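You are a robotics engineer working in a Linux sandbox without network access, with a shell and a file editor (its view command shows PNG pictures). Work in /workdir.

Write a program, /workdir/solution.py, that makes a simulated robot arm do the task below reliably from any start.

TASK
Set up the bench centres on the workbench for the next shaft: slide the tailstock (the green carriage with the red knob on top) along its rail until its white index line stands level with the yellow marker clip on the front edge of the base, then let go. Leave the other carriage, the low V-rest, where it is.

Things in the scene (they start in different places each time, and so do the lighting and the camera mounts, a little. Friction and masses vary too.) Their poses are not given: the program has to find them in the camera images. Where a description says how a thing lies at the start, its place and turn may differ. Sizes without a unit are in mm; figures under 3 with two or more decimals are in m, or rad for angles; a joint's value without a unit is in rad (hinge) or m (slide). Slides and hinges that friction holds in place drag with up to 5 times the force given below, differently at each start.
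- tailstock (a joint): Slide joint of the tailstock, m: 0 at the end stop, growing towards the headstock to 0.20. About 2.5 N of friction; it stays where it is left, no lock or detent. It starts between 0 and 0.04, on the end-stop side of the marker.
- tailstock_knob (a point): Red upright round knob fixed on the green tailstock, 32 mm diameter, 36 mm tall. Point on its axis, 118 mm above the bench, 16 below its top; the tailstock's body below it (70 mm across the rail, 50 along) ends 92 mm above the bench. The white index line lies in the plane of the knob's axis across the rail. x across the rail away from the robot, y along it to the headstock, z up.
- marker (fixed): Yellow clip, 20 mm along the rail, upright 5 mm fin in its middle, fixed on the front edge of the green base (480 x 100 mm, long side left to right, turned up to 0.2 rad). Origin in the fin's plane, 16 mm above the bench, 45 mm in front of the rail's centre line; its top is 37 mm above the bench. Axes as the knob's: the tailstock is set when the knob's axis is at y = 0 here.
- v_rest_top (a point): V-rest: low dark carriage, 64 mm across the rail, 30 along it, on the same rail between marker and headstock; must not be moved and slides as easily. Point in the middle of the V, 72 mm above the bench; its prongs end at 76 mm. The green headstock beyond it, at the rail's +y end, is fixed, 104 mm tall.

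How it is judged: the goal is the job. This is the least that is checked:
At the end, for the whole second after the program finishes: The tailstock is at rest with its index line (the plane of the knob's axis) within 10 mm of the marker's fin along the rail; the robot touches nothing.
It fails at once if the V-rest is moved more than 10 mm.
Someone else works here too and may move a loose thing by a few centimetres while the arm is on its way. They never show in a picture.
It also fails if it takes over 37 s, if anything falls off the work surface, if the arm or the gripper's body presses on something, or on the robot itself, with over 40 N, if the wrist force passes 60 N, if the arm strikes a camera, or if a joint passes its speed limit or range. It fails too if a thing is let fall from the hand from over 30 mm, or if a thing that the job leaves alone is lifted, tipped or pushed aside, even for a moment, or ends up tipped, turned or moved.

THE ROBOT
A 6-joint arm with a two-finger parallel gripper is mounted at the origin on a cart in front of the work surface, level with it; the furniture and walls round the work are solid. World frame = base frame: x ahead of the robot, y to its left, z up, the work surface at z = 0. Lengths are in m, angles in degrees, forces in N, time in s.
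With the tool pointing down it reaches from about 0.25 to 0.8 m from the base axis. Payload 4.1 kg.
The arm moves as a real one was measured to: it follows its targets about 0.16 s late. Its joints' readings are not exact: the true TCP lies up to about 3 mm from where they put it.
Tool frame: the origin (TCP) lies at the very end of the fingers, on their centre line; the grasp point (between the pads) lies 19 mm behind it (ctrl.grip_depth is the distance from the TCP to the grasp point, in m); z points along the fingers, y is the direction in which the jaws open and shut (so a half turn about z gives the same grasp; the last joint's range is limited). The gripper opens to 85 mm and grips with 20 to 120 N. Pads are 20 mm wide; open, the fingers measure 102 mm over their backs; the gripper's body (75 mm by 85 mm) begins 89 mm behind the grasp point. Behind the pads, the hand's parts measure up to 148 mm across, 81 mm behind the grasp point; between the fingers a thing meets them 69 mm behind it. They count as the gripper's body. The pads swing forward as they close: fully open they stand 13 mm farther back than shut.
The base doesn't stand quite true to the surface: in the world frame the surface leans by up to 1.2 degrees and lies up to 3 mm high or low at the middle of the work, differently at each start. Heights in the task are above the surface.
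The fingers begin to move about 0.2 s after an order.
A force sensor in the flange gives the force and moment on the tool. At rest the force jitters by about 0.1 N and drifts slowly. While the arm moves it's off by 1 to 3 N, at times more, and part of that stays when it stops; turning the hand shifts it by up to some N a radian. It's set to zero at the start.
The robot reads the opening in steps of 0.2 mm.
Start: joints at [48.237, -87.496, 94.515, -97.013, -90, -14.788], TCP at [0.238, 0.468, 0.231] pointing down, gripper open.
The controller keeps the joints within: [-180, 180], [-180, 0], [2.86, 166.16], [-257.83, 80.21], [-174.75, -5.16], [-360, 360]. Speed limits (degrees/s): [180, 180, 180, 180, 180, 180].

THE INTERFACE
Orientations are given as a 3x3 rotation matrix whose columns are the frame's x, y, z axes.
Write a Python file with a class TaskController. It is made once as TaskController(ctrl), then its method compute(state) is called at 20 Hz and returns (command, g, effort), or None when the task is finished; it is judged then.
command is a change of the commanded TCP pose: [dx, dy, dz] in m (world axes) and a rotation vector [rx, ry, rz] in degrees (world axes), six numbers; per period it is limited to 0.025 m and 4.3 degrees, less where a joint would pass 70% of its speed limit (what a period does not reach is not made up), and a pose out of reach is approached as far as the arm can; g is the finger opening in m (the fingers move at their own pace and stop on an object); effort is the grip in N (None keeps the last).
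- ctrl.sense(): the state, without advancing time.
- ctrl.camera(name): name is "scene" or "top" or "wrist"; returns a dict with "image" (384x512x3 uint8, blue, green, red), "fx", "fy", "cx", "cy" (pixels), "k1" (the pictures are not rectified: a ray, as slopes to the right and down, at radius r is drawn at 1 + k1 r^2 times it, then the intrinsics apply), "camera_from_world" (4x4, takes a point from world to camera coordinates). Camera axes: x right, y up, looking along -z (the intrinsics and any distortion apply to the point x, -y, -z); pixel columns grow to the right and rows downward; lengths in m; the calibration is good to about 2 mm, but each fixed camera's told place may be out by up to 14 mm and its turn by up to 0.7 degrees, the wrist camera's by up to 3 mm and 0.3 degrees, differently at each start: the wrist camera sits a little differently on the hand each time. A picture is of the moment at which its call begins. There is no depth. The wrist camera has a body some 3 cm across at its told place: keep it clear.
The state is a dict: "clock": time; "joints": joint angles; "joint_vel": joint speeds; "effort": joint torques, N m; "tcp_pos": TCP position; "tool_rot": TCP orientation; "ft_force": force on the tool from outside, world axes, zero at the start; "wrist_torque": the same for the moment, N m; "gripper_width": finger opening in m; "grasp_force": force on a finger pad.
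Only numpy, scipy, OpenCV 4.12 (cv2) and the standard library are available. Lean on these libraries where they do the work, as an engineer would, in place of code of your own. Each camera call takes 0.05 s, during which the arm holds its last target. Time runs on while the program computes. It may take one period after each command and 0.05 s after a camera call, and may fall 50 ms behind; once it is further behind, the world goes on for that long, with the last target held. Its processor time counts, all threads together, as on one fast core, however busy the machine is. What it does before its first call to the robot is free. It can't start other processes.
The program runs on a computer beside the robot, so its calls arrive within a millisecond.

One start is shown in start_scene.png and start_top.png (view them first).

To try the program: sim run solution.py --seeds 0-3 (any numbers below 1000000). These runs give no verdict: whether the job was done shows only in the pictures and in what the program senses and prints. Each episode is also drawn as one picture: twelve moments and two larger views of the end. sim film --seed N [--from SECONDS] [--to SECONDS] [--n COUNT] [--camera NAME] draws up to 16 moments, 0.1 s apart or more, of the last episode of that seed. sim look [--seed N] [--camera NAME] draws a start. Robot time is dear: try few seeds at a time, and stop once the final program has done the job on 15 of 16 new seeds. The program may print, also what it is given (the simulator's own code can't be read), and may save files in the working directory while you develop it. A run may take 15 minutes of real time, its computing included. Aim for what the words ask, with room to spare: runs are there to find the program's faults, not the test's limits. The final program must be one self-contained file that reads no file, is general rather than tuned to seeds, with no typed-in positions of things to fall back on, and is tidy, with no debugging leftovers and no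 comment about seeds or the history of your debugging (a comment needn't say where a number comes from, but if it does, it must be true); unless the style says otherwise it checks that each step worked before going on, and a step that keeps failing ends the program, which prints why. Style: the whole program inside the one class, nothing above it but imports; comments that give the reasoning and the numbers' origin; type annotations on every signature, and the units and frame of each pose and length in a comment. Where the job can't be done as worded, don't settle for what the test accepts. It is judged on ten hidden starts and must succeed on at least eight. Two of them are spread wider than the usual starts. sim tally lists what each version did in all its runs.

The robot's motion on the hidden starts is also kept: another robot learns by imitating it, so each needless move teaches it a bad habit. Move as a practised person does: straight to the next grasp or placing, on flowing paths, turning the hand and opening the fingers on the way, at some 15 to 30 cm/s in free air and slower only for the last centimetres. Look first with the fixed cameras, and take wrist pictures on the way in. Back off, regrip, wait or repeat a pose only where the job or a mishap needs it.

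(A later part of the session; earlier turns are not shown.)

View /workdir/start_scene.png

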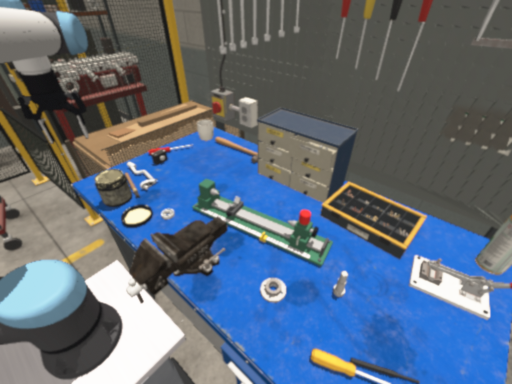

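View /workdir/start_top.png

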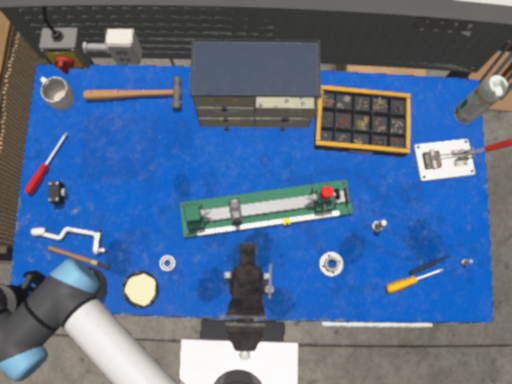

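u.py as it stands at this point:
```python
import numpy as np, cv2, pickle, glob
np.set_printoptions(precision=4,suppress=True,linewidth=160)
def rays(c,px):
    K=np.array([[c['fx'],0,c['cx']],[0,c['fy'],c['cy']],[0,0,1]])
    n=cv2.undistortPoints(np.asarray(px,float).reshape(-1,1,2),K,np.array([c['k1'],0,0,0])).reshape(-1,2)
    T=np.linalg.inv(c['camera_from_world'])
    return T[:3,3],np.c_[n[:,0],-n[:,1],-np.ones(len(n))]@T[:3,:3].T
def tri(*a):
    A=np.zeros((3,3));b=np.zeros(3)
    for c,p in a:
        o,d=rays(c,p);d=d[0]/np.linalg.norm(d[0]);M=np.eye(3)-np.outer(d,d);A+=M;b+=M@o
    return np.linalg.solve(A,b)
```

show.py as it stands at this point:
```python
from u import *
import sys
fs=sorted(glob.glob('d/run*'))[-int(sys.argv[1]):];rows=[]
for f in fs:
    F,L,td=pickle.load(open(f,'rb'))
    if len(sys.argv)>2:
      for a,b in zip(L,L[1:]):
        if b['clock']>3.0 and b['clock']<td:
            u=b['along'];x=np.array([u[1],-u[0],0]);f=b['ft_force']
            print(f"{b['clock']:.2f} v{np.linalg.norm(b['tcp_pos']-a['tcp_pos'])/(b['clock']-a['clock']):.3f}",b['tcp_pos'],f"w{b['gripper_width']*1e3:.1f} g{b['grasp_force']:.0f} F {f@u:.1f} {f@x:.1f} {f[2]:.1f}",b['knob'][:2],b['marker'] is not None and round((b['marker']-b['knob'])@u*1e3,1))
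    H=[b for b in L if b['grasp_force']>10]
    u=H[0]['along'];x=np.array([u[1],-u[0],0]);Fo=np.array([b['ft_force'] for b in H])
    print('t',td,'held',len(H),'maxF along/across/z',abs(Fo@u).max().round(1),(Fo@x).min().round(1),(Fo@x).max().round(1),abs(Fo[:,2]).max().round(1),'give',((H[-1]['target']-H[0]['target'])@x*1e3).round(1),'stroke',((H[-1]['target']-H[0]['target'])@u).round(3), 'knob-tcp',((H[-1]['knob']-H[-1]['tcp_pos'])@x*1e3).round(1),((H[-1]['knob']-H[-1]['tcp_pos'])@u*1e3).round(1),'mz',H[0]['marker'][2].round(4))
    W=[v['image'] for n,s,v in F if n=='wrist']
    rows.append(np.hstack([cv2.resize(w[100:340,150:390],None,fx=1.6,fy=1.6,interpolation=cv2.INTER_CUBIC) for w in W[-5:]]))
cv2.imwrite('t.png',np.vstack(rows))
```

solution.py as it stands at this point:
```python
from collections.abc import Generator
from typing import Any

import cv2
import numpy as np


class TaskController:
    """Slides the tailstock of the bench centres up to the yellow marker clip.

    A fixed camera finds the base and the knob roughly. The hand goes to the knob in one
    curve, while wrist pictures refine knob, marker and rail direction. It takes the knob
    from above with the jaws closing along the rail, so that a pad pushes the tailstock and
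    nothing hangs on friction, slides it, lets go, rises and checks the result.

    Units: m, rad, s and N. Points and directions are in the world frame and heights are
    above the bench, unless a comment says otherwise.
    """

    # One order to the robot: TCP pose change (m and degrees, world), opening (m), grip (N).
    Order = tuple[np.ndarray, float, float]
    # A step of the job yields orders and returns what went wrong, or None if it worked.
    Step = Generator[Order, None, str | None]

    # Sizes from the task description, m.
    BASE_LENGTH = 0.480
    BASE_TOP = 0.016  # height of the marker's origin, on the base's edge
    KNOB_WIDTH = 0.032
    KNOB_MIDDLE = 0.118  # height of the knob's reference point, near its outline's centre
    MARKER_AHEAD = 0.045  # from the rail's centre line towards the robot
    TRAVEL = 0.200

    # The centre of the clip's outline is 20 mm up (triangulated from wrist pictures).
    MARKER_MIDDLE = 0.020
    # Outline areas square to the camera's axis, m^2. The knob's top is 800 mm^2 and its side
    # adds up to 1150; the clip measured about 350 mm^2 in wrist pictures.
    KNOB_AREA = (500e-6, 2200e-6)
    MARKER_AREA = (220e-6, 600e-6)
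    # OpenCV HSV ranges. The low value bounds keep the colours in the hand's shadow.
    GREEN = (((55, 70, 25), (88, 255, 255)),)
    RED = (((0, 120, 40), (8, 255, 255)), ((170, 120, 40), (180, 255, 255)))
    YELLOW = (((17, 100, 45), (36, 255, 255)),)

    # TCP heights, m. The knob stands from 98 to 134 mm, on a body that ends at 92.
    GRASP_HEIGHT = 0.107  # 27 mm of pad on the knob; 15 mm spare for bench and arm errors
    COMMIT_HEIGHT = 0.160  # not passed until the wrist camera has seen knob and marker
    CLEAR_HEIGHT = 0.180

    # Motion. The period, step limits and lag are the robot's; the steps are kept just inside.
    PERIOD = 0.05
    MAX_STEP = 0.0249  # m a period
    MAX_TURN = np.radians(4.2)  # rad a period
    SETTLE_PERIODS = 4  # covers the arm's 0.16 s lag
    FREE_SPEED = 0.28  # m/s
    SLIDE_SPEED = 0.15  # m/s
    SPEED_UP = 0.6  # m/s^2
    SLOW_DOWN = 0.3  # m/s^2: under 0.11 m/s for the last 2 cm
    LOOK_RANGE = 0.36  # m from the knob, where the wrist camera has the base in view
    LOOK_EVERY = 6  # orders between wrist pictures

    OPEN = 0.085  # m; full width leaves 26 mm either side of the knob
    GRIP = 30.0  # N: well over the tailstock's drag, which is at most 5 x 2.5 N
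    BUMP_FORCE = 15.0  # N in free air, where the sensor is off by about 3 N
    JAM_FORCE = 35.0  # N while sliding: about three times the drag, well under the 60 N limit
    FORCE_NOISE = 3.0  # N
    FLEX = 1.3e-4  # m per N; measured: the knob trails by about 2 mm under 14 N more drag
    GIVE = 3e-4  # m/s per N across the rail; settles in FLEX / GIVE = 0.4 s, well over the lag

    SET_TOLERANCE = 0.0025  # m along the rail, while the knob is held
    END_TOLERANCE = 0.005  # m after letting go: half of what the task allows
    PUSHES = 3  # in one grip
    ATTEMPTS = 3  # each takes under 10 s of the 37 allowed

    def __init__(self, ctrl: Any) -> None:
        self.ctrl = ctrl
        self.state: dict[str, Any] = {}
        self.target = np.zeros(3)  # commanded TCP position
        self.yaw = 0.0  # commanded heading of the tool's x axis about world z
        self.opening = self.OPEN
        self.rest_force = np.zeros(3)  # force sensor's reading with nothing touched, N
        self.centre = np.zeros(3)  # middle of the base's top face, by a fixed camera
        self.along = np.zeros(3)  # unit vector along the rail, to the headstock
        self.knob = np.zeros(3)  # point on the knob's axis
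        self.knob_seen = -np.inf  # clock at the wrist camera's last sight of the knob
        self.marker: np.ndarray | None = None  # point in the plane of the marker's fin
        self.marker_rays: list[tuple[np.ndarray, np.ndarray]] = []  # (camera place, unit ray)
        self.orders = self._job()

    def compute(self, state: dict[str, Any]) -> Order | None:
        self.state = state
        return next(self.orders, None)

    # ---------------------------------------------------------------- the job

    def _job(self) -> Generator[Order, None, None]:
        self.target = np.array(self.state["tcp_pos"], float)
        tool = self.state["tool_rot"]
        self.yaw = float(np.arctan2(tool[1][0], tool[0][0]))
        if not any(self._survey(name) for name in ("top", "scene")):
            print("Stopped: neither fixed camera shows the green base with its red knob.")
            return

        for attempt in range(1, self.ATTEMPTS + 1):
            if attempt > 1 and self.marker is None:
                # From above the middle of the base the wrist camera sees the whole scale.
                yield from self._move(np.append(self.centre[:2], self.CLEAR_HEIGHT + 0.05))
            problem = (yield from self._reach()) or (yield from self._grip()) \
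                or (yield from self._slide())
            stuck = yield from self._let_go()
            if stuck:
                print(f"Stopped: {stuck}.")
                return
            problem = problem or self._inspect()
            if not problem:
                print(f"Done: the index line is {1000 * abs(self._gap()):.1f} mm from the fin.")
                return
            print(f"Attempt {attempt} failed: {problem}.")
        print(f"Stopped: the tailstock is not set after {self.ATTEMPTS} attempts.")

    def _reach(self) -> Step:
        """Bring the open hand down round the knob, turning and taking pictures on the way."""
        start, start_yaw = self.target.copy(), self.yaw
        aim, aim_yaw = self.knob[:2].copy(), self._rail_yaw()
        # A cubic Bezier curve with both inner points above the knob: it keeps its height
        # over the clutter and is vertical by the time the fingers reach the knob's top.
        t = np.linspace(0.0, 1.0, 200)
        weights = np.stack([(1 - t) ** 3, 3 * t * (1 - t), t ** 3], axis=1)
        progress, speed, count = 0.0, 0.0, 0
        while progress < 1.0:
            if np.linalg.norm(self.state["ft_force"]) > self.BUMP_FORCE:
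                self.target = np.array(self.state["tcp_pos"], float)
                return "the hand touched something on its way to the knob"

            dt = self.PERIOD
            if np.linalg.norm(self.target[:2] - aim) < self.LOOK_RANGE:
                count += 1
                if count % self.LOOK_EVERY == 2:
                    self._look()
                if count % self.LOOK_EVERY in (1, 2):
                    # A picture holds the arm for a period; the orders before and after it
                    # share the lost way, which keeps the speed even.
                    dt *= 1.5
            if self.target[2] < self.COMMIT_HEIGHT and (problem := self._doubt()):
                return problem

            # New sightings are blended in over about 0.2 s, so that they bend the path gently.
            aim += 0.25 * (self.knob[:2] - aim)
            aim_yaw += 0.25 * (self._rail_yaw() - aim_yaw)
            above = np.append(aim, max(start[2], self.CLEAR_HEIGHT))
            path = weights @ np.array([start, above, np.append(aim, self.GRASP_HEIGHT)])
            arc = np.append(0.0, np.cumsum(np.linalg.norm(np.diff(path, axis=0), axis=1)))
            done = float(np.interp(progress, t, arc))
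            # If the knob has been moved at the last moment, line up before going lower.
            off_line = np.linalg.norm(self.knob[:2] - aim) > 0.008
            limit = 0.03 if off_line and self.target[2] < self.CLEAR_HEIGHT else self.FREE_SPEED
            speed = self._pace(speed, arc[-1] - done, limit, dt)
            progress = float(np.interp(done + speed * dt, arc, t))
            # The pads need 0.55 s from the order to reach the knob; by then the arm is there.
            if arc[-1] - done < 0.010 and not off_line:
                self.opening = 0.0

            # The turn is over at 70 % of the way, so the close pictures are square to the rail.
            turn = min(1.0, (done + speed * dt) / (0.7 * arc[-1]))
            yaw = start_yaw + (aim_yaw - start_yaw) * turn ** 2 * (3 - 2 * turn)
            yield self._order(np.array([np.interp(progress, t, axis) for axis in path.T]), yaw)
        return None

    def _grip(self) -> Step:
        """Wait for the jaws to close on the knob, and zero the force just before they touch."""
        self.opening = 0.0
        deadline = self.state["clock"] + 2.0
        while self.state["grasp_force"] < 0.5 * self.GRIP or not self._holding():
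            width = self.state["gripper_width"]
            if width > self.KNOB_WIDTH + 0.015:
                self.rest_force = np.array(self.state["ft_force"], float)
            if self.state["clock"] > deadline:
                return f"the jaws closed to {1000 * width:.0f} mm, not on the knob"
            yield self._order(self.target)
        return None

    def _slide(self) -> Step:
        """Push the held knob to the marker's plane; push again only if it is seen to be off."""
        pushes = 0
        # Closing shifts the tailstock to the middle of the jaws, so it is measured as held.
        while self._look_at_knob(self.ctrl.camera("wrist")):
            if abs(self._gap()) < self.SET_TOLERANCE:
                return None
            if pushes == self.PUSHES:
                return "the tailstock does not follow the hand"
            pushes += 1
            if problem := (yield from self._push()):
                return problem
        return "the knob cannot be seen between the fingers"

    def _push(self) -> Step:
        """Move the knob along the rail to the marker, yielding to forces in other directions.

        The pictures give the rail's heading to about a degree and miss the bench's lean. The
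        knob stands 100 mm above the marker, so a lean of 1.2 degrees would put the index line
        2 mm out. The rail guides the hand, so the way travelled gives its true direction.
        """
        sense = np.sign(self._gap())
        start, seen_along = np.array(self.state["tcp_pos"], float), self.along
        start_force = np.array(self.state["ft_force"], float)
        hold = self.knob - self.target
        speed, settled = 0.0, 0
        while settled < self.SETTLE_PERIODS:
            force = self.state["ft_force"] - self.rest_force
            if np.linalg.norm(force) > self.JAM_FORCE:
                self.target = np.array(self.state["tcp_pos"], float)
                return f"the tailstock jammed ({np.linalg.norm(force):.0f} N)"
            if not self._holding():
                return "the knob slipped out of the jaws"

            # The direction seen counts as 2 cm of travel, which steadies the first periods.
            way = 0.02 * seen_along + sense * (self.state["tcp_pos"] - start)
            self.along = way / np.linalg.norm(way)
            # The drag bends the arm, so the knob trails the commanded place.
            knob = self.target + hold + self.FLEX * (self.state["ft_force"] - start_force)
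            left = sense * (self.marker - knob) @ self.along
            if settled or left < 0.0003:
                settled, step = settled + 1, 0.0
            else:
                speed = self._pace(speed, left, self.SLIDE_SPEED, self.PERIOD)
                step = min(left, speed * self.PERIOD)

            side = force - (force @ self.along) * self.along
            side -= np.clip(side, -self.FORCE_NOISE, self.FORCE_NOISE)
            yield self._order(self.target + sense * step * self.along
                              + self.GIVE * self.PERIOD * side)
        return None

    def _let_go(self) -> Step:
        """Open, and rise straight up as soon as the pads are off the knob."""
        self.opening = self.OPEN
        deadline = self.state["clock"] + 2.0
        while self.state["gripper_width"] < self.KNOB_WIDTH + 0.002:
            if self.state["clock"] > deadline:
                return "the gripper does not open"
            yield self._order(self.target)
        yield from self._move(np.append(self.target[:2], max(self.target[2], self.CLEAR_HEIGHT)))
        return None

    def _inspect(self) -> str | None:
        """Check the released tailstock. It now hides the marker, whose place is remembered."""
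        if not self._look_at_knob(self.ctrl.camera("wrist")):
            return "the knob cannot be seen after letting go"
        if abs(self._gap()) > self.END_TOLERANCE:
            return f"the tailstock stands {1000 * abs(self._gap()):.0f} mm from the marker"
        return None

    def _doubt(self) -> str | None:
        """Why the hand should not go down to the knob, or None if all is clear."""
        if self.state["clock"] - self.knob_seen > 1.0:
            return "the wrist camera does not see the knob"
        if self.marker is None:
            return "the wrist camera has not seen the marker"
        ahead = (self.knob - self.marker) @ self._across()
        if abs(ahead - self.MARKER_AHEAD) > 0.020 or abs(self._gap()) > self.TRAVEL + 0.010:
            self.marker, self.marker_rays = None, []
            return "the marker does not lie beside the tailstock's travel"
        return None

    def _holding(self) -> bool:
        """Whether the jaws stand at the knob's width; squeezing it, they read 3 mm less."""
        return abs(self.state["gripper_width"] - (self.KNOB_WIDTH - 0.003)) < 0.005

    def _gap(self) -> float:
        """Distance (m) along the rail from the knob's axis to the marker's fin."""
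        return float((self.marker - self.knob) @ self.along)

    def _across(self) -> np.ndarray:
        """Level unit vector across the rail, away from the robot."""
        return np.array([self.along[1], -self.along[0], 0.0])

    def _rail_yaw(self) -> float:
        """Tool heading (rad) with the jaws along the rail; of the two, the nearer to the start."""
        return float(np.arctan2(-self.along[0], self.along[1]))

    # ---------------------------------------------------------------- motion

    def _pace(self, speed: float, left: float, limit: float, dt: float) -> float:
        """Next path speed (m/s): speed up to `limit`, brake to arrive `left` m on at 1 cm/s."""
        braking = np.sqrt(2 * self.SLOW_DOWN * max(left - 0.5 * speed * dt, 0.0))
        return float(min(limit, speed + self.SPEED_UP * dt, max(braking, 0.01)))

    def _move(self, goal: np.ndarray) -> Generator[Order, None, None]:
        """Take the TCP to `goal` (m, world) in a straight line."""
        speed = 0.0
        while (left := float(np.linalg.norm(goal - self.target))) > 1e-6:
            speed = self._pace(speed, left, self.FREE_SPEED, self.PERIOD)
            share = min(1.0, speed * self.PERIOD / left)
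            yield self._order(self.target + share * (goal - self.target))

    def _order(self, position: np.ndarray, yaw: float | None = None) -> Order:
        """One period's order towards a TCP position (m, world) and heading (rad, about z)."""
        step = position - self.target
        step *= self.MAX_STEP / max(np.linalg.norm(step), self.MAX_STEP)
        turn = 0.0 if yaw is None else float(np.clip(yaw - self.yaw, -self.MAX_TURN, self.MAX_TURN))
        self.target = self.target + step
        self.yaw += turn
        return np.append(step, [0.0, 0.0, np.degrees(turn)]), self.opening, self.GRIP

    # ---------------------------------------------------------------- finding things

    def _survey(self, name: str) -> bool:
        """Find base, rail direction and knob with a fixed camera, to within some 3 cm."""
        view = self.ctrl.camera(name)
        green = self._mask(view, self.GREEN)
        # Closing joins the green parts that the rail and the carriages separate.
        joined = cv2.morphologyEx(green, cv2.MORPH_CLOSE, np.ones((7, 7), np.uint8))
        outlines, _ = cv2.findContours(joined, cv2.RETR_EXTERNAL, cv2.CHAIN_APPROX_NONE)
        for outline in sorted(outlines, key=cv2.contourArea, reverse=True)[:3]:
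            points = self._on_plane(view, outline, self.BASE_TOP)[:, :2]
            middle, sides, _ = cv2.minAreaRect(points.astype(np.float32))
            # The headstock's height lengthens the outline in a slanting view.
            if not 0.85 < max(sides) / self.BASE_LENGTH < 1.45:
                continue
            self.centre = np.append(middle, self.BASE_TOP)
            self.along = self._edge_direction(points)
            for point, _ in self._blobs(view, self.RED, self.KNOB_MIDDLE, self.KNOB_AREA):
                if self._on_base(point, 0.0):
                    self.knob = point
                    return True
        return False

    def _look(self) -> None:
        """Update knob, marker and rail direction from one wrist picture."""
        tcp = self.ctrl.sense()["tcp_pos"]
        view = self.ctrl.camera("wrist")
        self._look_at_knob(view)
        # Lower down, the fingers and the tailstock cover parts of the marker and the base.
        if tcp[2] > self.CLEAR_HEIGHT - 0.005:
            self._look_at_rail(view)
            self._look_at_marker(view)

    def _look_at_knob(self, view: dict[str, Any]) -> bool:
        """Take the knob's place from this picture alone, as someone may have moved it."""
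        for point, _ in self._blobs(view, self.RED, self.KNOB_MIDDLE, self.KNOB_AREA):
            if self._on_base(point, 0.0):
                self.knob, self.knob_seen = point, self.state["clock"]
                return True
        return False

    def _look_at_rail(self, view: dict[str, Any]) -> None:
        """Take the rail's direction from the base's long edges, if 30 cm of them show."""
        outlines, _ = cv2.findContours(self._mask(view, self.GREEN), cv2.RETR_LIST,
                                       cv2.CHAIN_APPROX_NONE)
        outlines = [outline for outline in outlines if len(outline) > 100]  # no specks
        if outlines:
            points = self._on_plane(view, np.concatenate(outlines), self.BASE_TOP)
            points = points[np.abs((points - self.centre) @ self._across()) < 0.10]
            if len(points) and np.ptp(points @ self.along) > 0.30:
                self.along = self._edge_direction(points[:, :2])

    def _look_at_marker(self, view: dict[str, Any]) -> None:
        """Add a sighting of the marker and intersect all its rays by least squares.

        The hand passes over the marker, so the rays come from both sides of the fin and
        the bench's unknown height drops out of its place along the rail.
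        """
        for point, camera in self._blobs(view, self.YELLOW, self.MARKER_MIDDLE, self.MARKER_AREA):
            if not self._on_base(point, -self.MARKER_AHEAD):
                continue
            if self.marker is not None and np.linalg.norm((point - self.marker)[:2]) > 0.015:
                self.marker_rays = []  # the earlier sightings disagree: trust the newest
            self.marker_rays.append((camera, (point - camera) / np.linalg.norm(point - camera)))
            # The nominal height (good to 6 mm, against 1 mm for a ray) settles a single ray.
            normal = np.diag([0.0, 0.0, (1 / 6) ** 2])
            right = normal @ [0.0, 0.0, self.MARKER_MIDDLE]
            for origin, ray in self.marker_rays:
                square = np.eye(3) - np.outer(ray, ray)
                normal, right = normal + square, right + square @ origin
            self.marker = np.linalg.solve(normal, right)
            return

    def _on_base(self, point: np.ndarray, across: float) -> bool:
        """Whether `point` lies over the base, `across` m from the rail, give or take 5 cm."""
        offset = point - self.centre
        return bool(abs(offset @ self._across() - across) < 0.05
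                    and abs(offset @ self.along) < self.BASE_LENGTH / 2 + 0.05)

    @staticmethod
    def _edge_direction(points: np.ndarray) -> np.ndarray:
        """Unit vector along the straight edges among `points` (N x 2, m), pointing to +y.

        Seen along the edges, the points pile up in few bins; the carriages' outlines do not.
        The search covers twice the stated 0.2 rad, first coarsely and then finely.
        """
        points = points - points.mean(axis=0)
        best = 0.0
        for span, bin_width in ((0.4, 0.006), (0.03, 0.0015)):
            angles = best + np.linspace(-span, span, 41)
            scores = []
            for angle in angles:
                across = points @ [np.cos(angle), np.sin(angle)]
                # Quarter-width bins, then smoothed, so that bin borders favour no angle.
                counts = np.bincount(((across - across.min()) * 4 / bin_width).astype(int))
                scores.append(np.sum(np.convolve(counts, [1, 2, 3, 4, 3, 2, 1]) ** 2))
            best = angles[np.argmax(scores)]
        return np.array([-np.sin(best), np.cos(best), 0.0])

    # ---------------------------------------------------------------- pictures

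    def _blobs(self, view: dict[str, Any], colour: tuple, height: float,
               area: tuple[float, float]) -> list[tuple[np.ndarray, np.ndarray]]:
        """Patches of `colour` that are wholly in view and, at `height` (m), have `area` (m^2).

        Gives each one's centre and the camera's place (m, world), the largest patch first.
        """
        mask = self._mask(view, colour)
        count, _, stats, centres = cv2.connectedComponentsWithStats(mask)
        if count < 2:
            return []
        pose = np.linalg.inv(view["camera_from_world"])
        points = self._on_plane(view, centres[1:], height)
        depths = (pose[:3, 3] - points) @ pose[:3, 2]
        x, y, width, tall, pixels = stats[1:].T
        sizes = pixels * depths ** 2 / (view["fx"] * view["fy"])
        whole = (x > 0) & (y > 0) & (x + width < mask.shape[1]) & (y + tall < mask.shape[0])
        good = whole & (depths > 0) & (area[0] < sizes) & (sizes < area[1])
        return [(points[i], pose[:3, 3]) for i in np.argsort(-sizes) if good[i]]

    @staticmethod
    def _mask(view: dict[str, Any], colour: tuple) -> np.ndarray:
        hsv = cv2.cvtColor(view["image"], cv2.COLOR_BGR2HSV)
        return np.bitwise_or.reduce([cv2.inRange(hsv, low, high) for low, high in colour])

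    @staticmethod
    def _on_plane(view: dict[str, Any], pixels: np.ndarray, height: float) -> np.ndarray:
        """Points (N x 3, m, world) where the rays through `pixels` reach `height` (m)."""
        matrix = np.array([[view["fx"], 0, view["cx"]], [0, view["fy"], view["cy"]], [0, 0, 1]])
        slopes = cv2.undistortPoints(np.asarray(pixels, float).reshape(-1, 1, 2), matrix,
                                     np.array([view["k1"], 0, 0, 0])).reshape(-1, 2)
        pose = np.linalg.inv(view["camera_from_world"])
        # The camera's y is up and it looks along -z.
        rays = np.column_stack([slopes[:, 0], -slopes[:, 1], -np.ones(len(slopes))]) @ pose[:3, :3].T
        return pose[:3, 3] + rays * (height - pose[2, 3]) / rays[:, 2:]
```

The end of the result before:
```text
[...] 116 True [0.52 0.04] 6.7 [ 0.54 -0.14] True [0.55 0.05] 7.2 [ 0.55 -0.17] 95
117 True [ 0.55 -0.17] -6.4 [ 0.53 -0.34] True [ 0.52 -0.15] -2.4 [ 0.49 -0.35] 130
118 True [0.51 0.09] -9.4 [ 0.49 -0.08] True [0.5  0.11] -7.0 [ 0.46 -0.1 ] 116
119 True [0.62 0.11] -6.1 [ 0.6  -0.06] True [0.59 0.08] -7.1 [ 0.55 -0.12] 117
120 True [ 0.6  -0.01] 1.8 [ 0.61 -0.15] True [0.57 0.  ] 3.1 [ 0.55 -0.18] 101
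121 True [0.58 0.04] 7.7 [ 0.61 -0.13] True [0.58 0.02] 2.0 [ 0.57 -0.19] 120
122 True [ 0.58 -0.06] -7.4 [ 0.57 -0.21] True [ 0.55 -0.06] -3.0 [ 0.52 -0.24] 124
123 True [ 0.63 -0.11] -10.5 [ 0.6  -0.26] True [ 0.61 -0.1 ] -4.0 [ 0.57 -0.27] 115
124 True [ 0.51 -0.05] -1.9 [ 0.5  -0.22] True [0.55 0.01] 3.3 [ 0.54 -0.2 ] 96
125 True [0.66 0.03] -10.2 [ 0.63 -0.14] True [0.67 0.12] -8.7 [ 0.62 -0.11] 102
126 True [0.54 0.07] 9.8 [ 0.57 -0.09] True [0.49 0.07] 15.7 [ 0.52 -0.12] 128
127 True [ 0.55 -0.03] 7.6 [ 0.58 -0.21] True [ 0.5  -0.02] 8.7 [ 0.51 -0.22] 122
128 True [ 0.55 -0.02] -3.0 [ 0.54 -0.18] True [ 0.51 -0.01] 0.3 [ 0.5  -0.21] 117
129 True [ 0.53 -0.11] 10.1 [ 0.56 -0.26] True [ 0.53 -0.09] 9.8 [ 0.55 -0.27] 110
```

```bash
cd /workdir; cat > mk.py <<'E'
from u import *
import sys
from solution import TaskController as T
rows=[]
for f in sorted(glob.glob('d/run*'))[-int(sys.argv[1]):]:
    F,L,td=pickle.load(open(f,'rb'));t=T(None);u=t.along=L[-1]['along'].copy();x=t._across();m=L[-1]['marker'];t.centre=m+.045*x
    print('run',td,m,u,'jv',np.abs([l['joint_vel'] for l in L if l['clock']<td]).max(0));row=[]
    for n,s,v in F:
        if n!='wrist':continue
        for p,c in t._blobs(v,t.YELLOW,m[2],(50e-6,900e-6)):
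            if np.linalg.norm(p-m)<.03:
                q=v['camera_from_world']@np.r_[p,1];px=(q[0]/-q[2]*v['fx']+v['cx'],q[1]/q[2]*v['fy']+v['cy'])
                row.append(cv2.resize(cv2.getRectSubPix(v['image'],(33,33),tuple(np.round(px))),None,fx=5,fy=5,interpolation=0))
                print(f"  t{s['clock']:.2f} z{s['tcp_pos'][2]:.3f} cam along {(c-m)@u:.3f} across {(c-m)@x:.3f}  res along {(p-m)@u*1e3:.1f} across {(p-m)@x*1e3:.1f}", np.round(px))
    rows.append(np.hstack((row+[0*row[0]]*10)[:10]))
cv2.imwrite('t.png',np.vstack(rows))
E
python3 mk.py 4
```

View /workdir/t.png

View /workdir/pics/film_9_8.png

```text
run 6.45 [ 0.4495 -0.0442  0.017 ] [0.0801 0.9967 0.0145] jv [43.6736 25.5718 20.4752 25.4272  2.8275 24.5989]
  t1.50 z0.231 cam along 0.264 across -0.060  res along 2.1 across 2.6 [431. 161.]
  t1.85 z0.229 cam along 0.157 across -0.009  res along 1.2 across 1.6 [361. 133.]
  t2.20 z0.226 cam along 0.057 across 0.035  res along -0.1 across 0.3 [291. 147.]
  t2.55 z0.216 cam along -0.031 across 0.081  res along -1.2 across -1.5 [230. 180.]
  t2.90 z0.178 cam along -0.101 across 0.116  res along -1.1 across -3.5 [176. 213.]
  t3.25 z0.127 cam along -0.115 across 0.121  res along -1.0 across -4.4 [153. 231.]
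  t3.80 z0.107 cam along -0.116 across 0.120  res along -1.1 across -4.5 [146. 238.]
  t8.35 z0.190 cam along 0.005 across -0.137  res along -1.2 across -0.3 [255. 161.]
run 6.6 [ 0.5721 -0.0378  0.0231] [0.0452 0.999  0.0022] jv [37.0119 26.4676 23.3753 20.9093  3.4006 18.039 ]
  t1.70 z0.230 cam along 0.224 across -0.092  res along 1.7 across 2.2 [429. 112.]
  t2.05 z0.229 cam along 0.126 across -0.032  res along 0.5 across 0.8 [349. 108.]
  t2.40 z0.225 cam along 0.036 across 0.023  res along -0.6 across -0.6 [281. 139.]
  t2.75 z0.214 cam along -0.044 across 0.077  res along -1.3 across -2.6 [223. 180.]
  t3.10 z0.174 cam along -0.105 across 0.116  res along -1.9 across -5.0 [175. 216.]
  t3.45 z0.124 cam along -0.114 across 0.120  res along -1.5 across -6.0 [154. 235.]
  t4.00 z0.108 cam along -0.114 across 0.118  res along -1.8 across -5.6 [149. 239.]
  t8.50 z0.190 cam along 0.002 across -0.138  res along -1.2 across -2.7 [257. 160.]
run 6.1 [0.5035 0.1539 0.0239] [0.1022 0.9946 0.015 ] jv [36.6461 17.1385 15.2145 25.582   1.0929 32.3226]
  t1.00 z0.231 cam along 0.224 across -0.148  res along 2.2 across 2.5 [434. 159.]
  t1.35 z0.230 cam along 0.127 across -0.067  res along 1.4 across 1.5 [355. 112.]
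  t1.70 z0.228 cam along 0.029 across 0.004  res along -0.0 across 0.4 [272. 126.]
  t2.05 z0.219 cam along -0.054 across 0.067  res along -1.2 across -1.3 [213. 171.]
  t2.40 z0.181 cam along -0.115 across 0.114  res along -2.1 across -3.4 [165. 212.]
  t2.75 z0.128 cam along -0.126 across 0.120  res along -1.5 across -4.4 [141. 232.]
  t3.40 z0.107 cam along -0.126 across 0.118  res along -1.7 across -4.2 [133. 238.]
  t8.00 z0.190 cam along 0.005 across -0.139  res along -0.9 across -1.4 [255. 159.]
run 6.3 [ 0.4299 -0.0107  0.0221] [-0.1194  0.9929 -0.0009] jv [42.2043 22.0546 19.2583 26.0614  2.3786 24.5934]
  t1.40 z0.231 cam along 0.271 across 0.006  res along 0.8 across 1.8 [418. 201.]
  t1.75 z0.229 cam along 0.160 across 0.041  res along 0.9 across 1.7 [359. 169.]
  t2.10 z0.226 cam along 0.055 across 0.070  res along -0.0 across 0.5 [292. 172.]
  t2.45 z0.216 cam along -0.037 across 0.099  res along -0.3 across -1.6 [229. 193.]
  t2.80 z0.176 cam along -0.106 across 0.119  res along -0.6 across -2.7 [174. 216.]
  t3.15 z0.125 cam along -0.116 across 0.121  res along 0.1 across -3.5 [153. 233.]
  t3.70 z0.107 cam along -0.115 across 0.119  res along 0.3 across -3.7 [147. 238.]
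  t8.20 z0.190 cam along 0.001 across -0.137  res along -2.6 across 7.4 [257. 154.]
```

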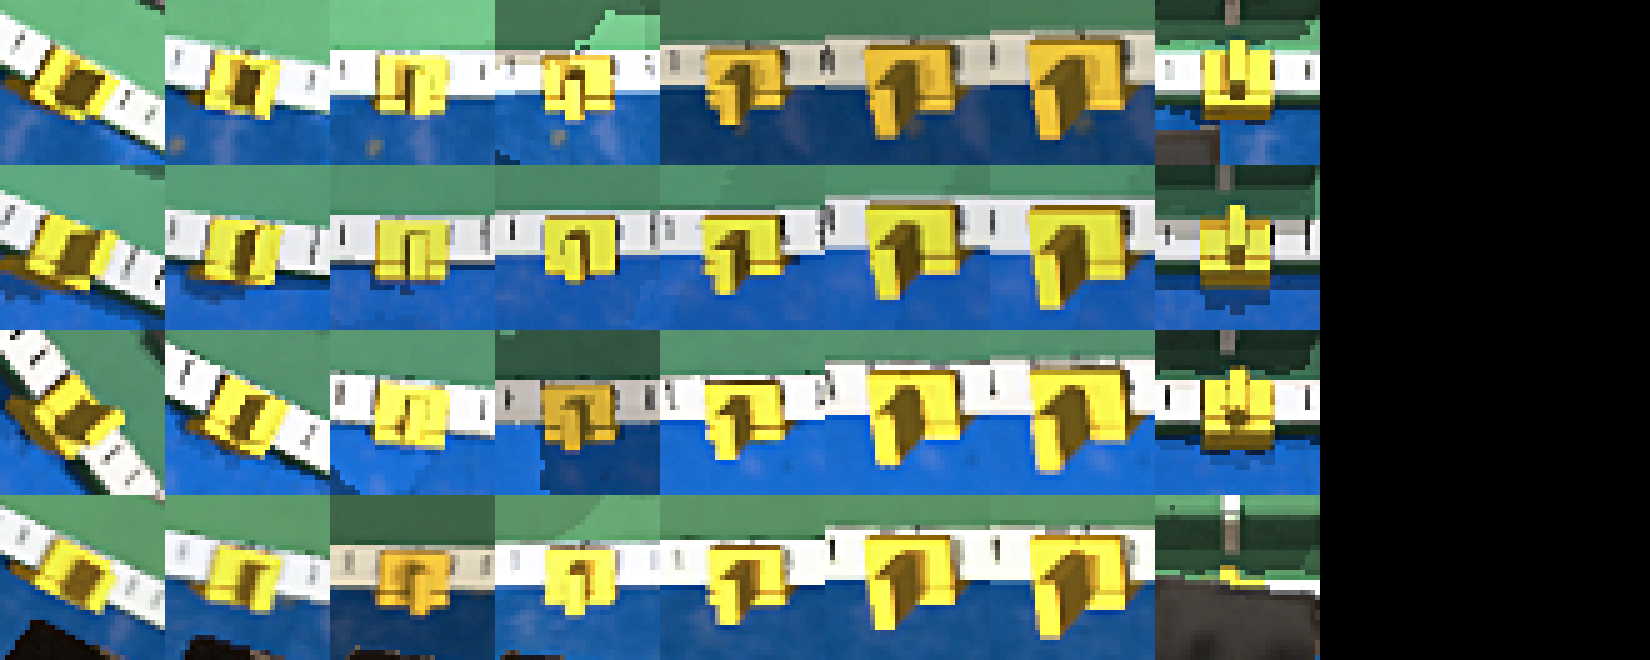

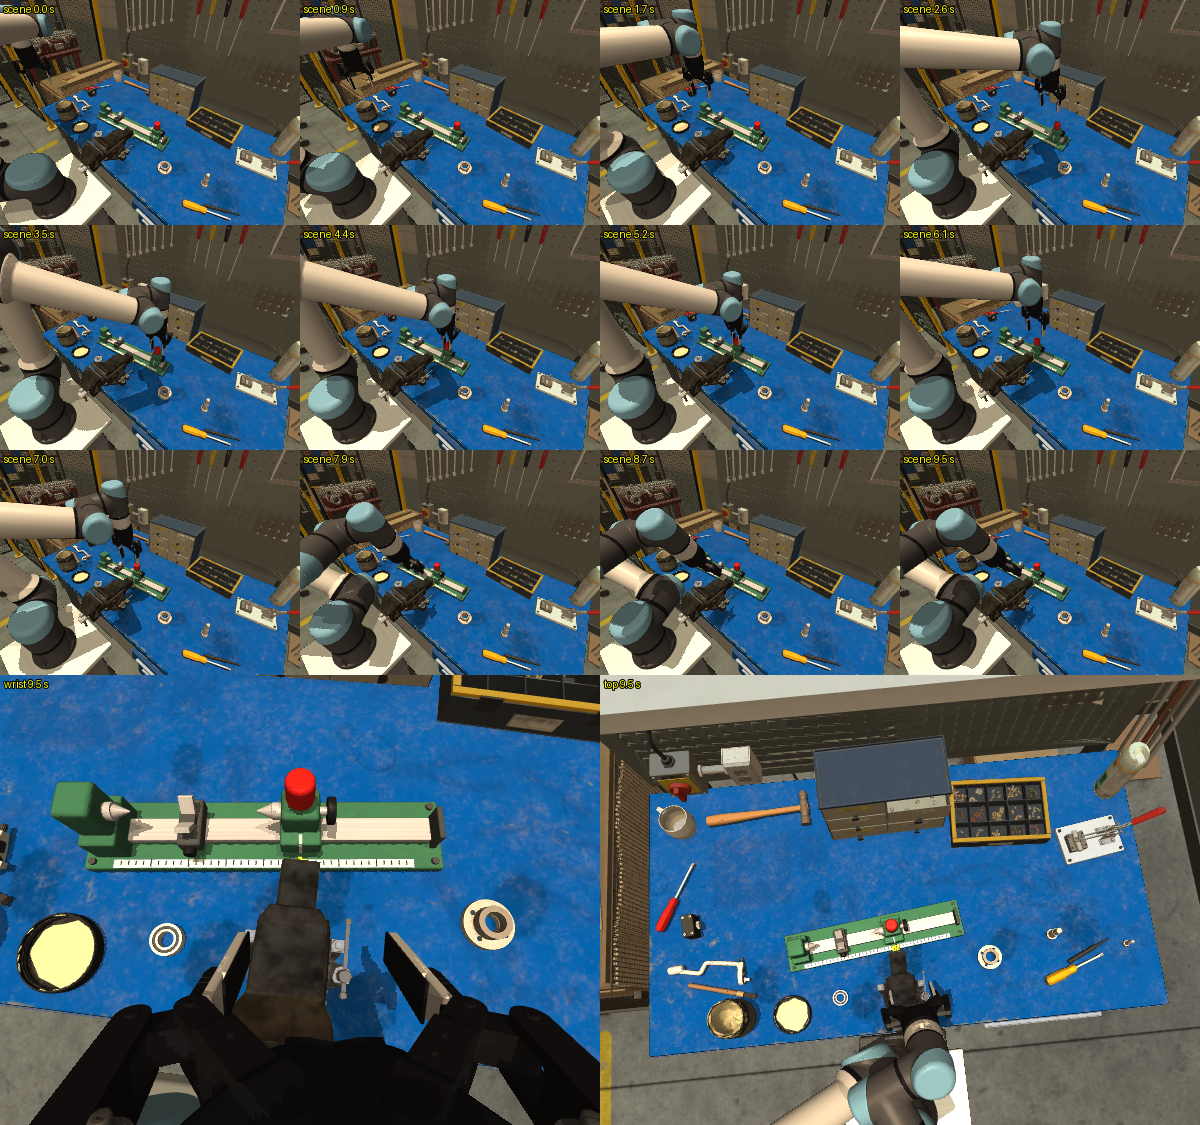

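```bash
cd /workdir; cat > ed.py <<'E'
s=open('solution.py').read()
def rep(a,b):
    global s
    assert s.count(a)==1,a
    s=s.replace(a,b)
rep('''        """Add a sighting of the marker and intersect all its rays by least squares.

        The hand passes over the marker, so the rays come from both sides of the fin and
        the bench's unknown height drops out of its place along the rail.
''','''        """Add a sighting of the marker and update its place.

        The least-squares crossing of all the rays gives its height, which the bench leaves
        uncertain. Its place is taken on the newest ray: that view is the most like those of
        the held knob, so the camera's mounting errors largely cancel between the two.
''')
rep('''            self.marker = np.linalg.solve(normal, right)
''','''            height = np.linalg.solve(normal, right)[2]
            self.marker = camera + (point - camera) * (height - camera[2]) / (point[2] - camera[2])
''')
rep('''        # Lower down, the fingers and the tailstock cover parts of the marker and the base.
        if tcp[2] > self.CLEAR_HEIGHT - 0.005:
''','''        # Low down the fingers may cover part of the marker; once pushed, the tailstock may.
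        if tcp[2] > self.CLEAR_HEIGHT - 0.005 and (self.marker is None or not self.pushed):
''')
rep('''        sense = np.sign(self._gap())
''','''        self.pushed = True
        sense = np.sign(self._gap())
''')
rep('''        self.orders = self._job()
''','''        self.pushed = False
        self.orders = self._job()
''')
rep("(((17, 100, 45), (36, 255, 255)),)","(((14, 100, 40), (40, 255, 255)),)")
rep("(((55, 70, 25), (88, 255, 255)),)","(((50, 60, 25), (88, 255, 255)),)")
open('solution.py','w').write(s)
E
python3 ed.py
cat > stress.py <<'E'
from u import *
from solution import TaskController as T
class C:
    def camera(s,n): return dict(s.v,image=np.clip(s.v['image']*s.g+s.o,0,255).astype('u1'))
    def sense(s): return s.st
for f in sorted(glob.glob('d/run*'))[-5:]:
  F,L,td=pickle.load(open(f,'rb'));out=[]
  for g,o in [(1,0),(.55,0),(1.45,0),(np.array([.8,1,1.2]),0),(np.array([1.2,1,.82]),0),(.9,20)]:
    c=C();c.g=g;c.o=o;t=T(c);c.v=F[0][2];ok=t._survey('top')
    if not ok: out.append('NOSURVEY');continue
    for n,s,v in F[1:]:
        if s['gripper_width']<.08: break
        c.v=v;c.st=t.state=s;t._look()
    out.append(t._doubt() or f"{t._gap()*1e3:.1f}/{np.degrees(t._rail_yaw()):.1f}/{len(t.marker_rays)}")
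  print(out)
E
python3 stress.py
(cat solution.py wrap.txt; cat <<'E'
AUDIT=True
Mid=TaskController
class TaskController(Mid):
    # faults: knob 4 cm from where the survey put it; marker unseen on the first pass; first push stops 12 mm short
    def _survey(s,n):
        ok=super()._survey(n); s.knob=s.knob+0.04*s.along; s.k=0; s.r=0; return ok
    def _reach(s):
        s.r+=1; return (yield from super()._reach())
    def _look_at_marker(s,v):
        if s.r>1: super()._look_at_marker(v)
    def _slide(s):
        s.k+=1; d=0.012*s.along*(s.k==1); s.marker=s.marker-d
        r=yield from super()._slide(); s.marker=s.marker+d; return r
E
) > fault.py; sim run fault.py --seeds 9; python3 audit.py 1; (cat solution.py wrap.txt; echo AUDIT=True) > dev.py; sim run dev.py --seeds 10-12; python3 show.py 3; python3 audit.py 3
```

View /workdir/t.png

```text
['148.6/-8.3/5', '148.6/-8.3/5', '148.5/-8.3/5', "the marker does not lie beside the tailstock's travel", '148.6/-8.2/5', '148.5/-8.3/5']
['131.8/-3.9/5', '131.7/-3.9/5', '131.7/-3.9/3', "the marker does not lie beside the tailstock's travel", '131.5/-3.9/3', '131.9/-3.9/5']
['126.3/-1.7/4', '126.4/-1.7/4', '126.3/-1.7/4', '126.3/-1.7/4', 'NOSURVEY', '126.2/-1.7/4']
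['141.6/-4.8/5', '141.7/-4.8/5', '141.6/-4.8/5', '143.1/-4.8/1', '141.4/-4.9/4', '141.6/-4.8/5']
['126.7/7.6/5', '126.6/7.6/5', '126.9/7.6/5', '127.2/7.5/1', '126.9/7.6/4', '126.7/7.6/5']
seed 9: stopped at 14.83 s: the arm or the gripper's body pressed on something with over 40 N (arm upper on vice_c8) (14.83 s)
  peaks (forces smoothed over 0.04 s; joint_speed as a share of its limit): {'wrist_N': 21.4, 'joint_speed': 0.23}
  printed:
    Attempt 1 failed: the wrist camera has not seen the marker.
    Attempt 2 failed: the tailstock stands 11 mm from the marker.
    Done: the index line is 0.9 mm from the fin.
seed 9 drawn, picture: /workdir/pics/film_10_9.png
1 run
line past fin mm -3.5 marker vs memory 3.2 cam off 3.0 dir diff 0.82
seed 10: ran (9.75 s)
  peaks (forces smoothed over 0.04 s; joint_speed as a share of its limit): {'wrist_N': 10.02, 'joint_speed': 0.24}
  printed:
    Done: the index line is 0.8 mm from the fin.
seed 11: ran (9.9 s)
  peaks (forces smoothed over 0.04 s; joint_speed as a share of its limit): {'wrist_N': 14.5, 'joint_speed': 0.24}
  printed:
    Done: the index line is 0.2 mm from the fin.
seed 12: ran (9.3 s)
  peaks (forces smoothed over 0.04 s; joint_speed as a share of its limit): {'wrist_N': 12.49, 'joint_speed': 0.2}
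  printed:
    Done: the index line is 0.3 mm from the fin.
seed 10 drawn, picture: /workdir/pics/film_13_10.png
seed 11 drawn, picture: /workdir/pics/film_13_11.png
seed 12 drawn, picture: /workdir/pics/film_13_12.png
3 run
t 6.05 held 28 maxF along/across/z 10.0 -2.6 6.0 6.2 give 0.9 stroke 0.085 knob-tcp -0.6 -1.8 mz 0.0214
t 6.5 held 29 maxF along/across/z 4.5 -2.5 8.2 7.2 give 1.0 stroke 0.093 knob-tcp -0.8 0.6 mz 0.0191
t 6.65 held 35 maxF along/across/z 9.8 -5.7 7.9 10.2 give 2.0 stroke 0.137 knob-tcp -0.6 -2.5 mz 0.0174
line past fin mm 1.1 marker vs memory 0.9 cam off 3.9 dir diff 0.89
line past fin mm 1.1 marker vs memory 0.3 cam off 3.4 dir diff 0.81
line past fin mm -2.0 marker vs memory 2.4 cam off 4.4 dir diff 1.09
```

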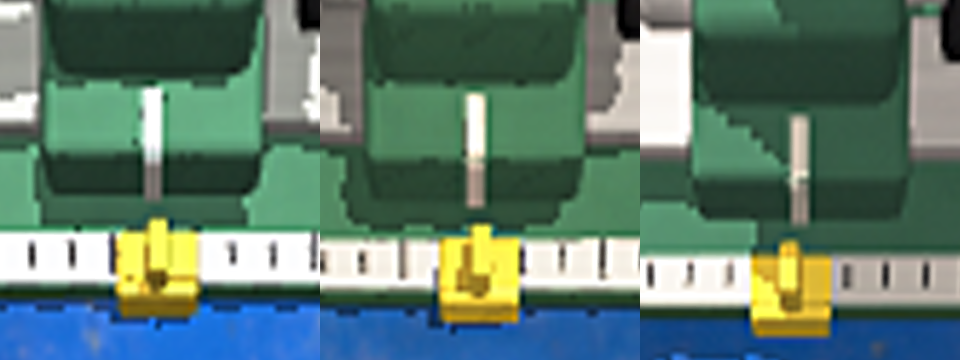

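```bash
cd /workdir; sim film --seed 9 --from 12.9 --to 14.83 --n 6 --camera scene;  sim film --seed 9 --from 12.9 --to 14.83 --n 6 --camera top; python3 -c "
from u import *
for f in sorted(glob.glob('d/run*')):
    F,L,td=pickle.load(open(f,'rb'));J=np.array([l['joints'] for l in L]);n=sum(l['clock']<td for l in L);i=J[:n,0].argmin()
    print(L[i]['tcp_pos'],J[i,:3],'audit',J[-1,:3],L[-1]['tcp_pos'])
"
```

```text
picture: /workdir/pics/part_0_9.png
picture: /workdir/pics/part_1_9.png
[ 0.4845 -0.1795  0.107 ] [-35.3607 -83.8143 109.5142] audit [ -54.4972 -144.1516  141.3106] [ 0.3352 -0.0473  0.1902]
[ 0.6157 -0.2041  0.107 ] [-30.2604 -66.7604  87.3628] audit [ -27.1376 -109.693   131.3859] [ 0.4799 -0.0431  0.1901]
[ 0.4845 -0.1795  0.1071] [-35.3586 -83.8205 109.4984] audit [ -53.9121 -144.2135  141.4805] [ 0.335  -0.0475  0.1901]
[ 0.6101 -0.1665  0.1071] [-27.502  -68.8436  90.3502] audit [ -31.8885 -114.4467  133.6287] [ 0.4568 -0.0435  0.1901]
[0.5322 0.0074 0.1071] [-13.7806 -81.7503 107.1236] audit [   7.8216 -117.5593  135.7814] [0.3872 0.1536 0.19  ]
[ 0.4895 -0.1315  0.1078] [-30.3649 -85.1647 110.8866] audit [ -63.9435 -148.3986  139.5595] [ 0.3176 -0.0354  0.1901]
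[ 0.6261 -0.0431  0.1071] [-16.2626 -69.461   91.2275] audit [ -11.9001 -108.8157  131.1308] [0.4779 0.0491 0.1901]
[ 0.5094 -0.2539  0.1075] [-40.0958 -76.9973 101.265 ] audit [ -61.9468 -128.6095  137.6563] [ 0.3632 -0.1484  0.1901]
[ 0.5311 -0.2051  0.1247] [-34.7254 -77.867   99.606 ] audit [ -37.6399 -127.0323  139.0658] [ 0.3961 -0.0532  0.1903]
```

View /workdir/pics/part_0_9.png

View /workdir/pics/part_1_9.png

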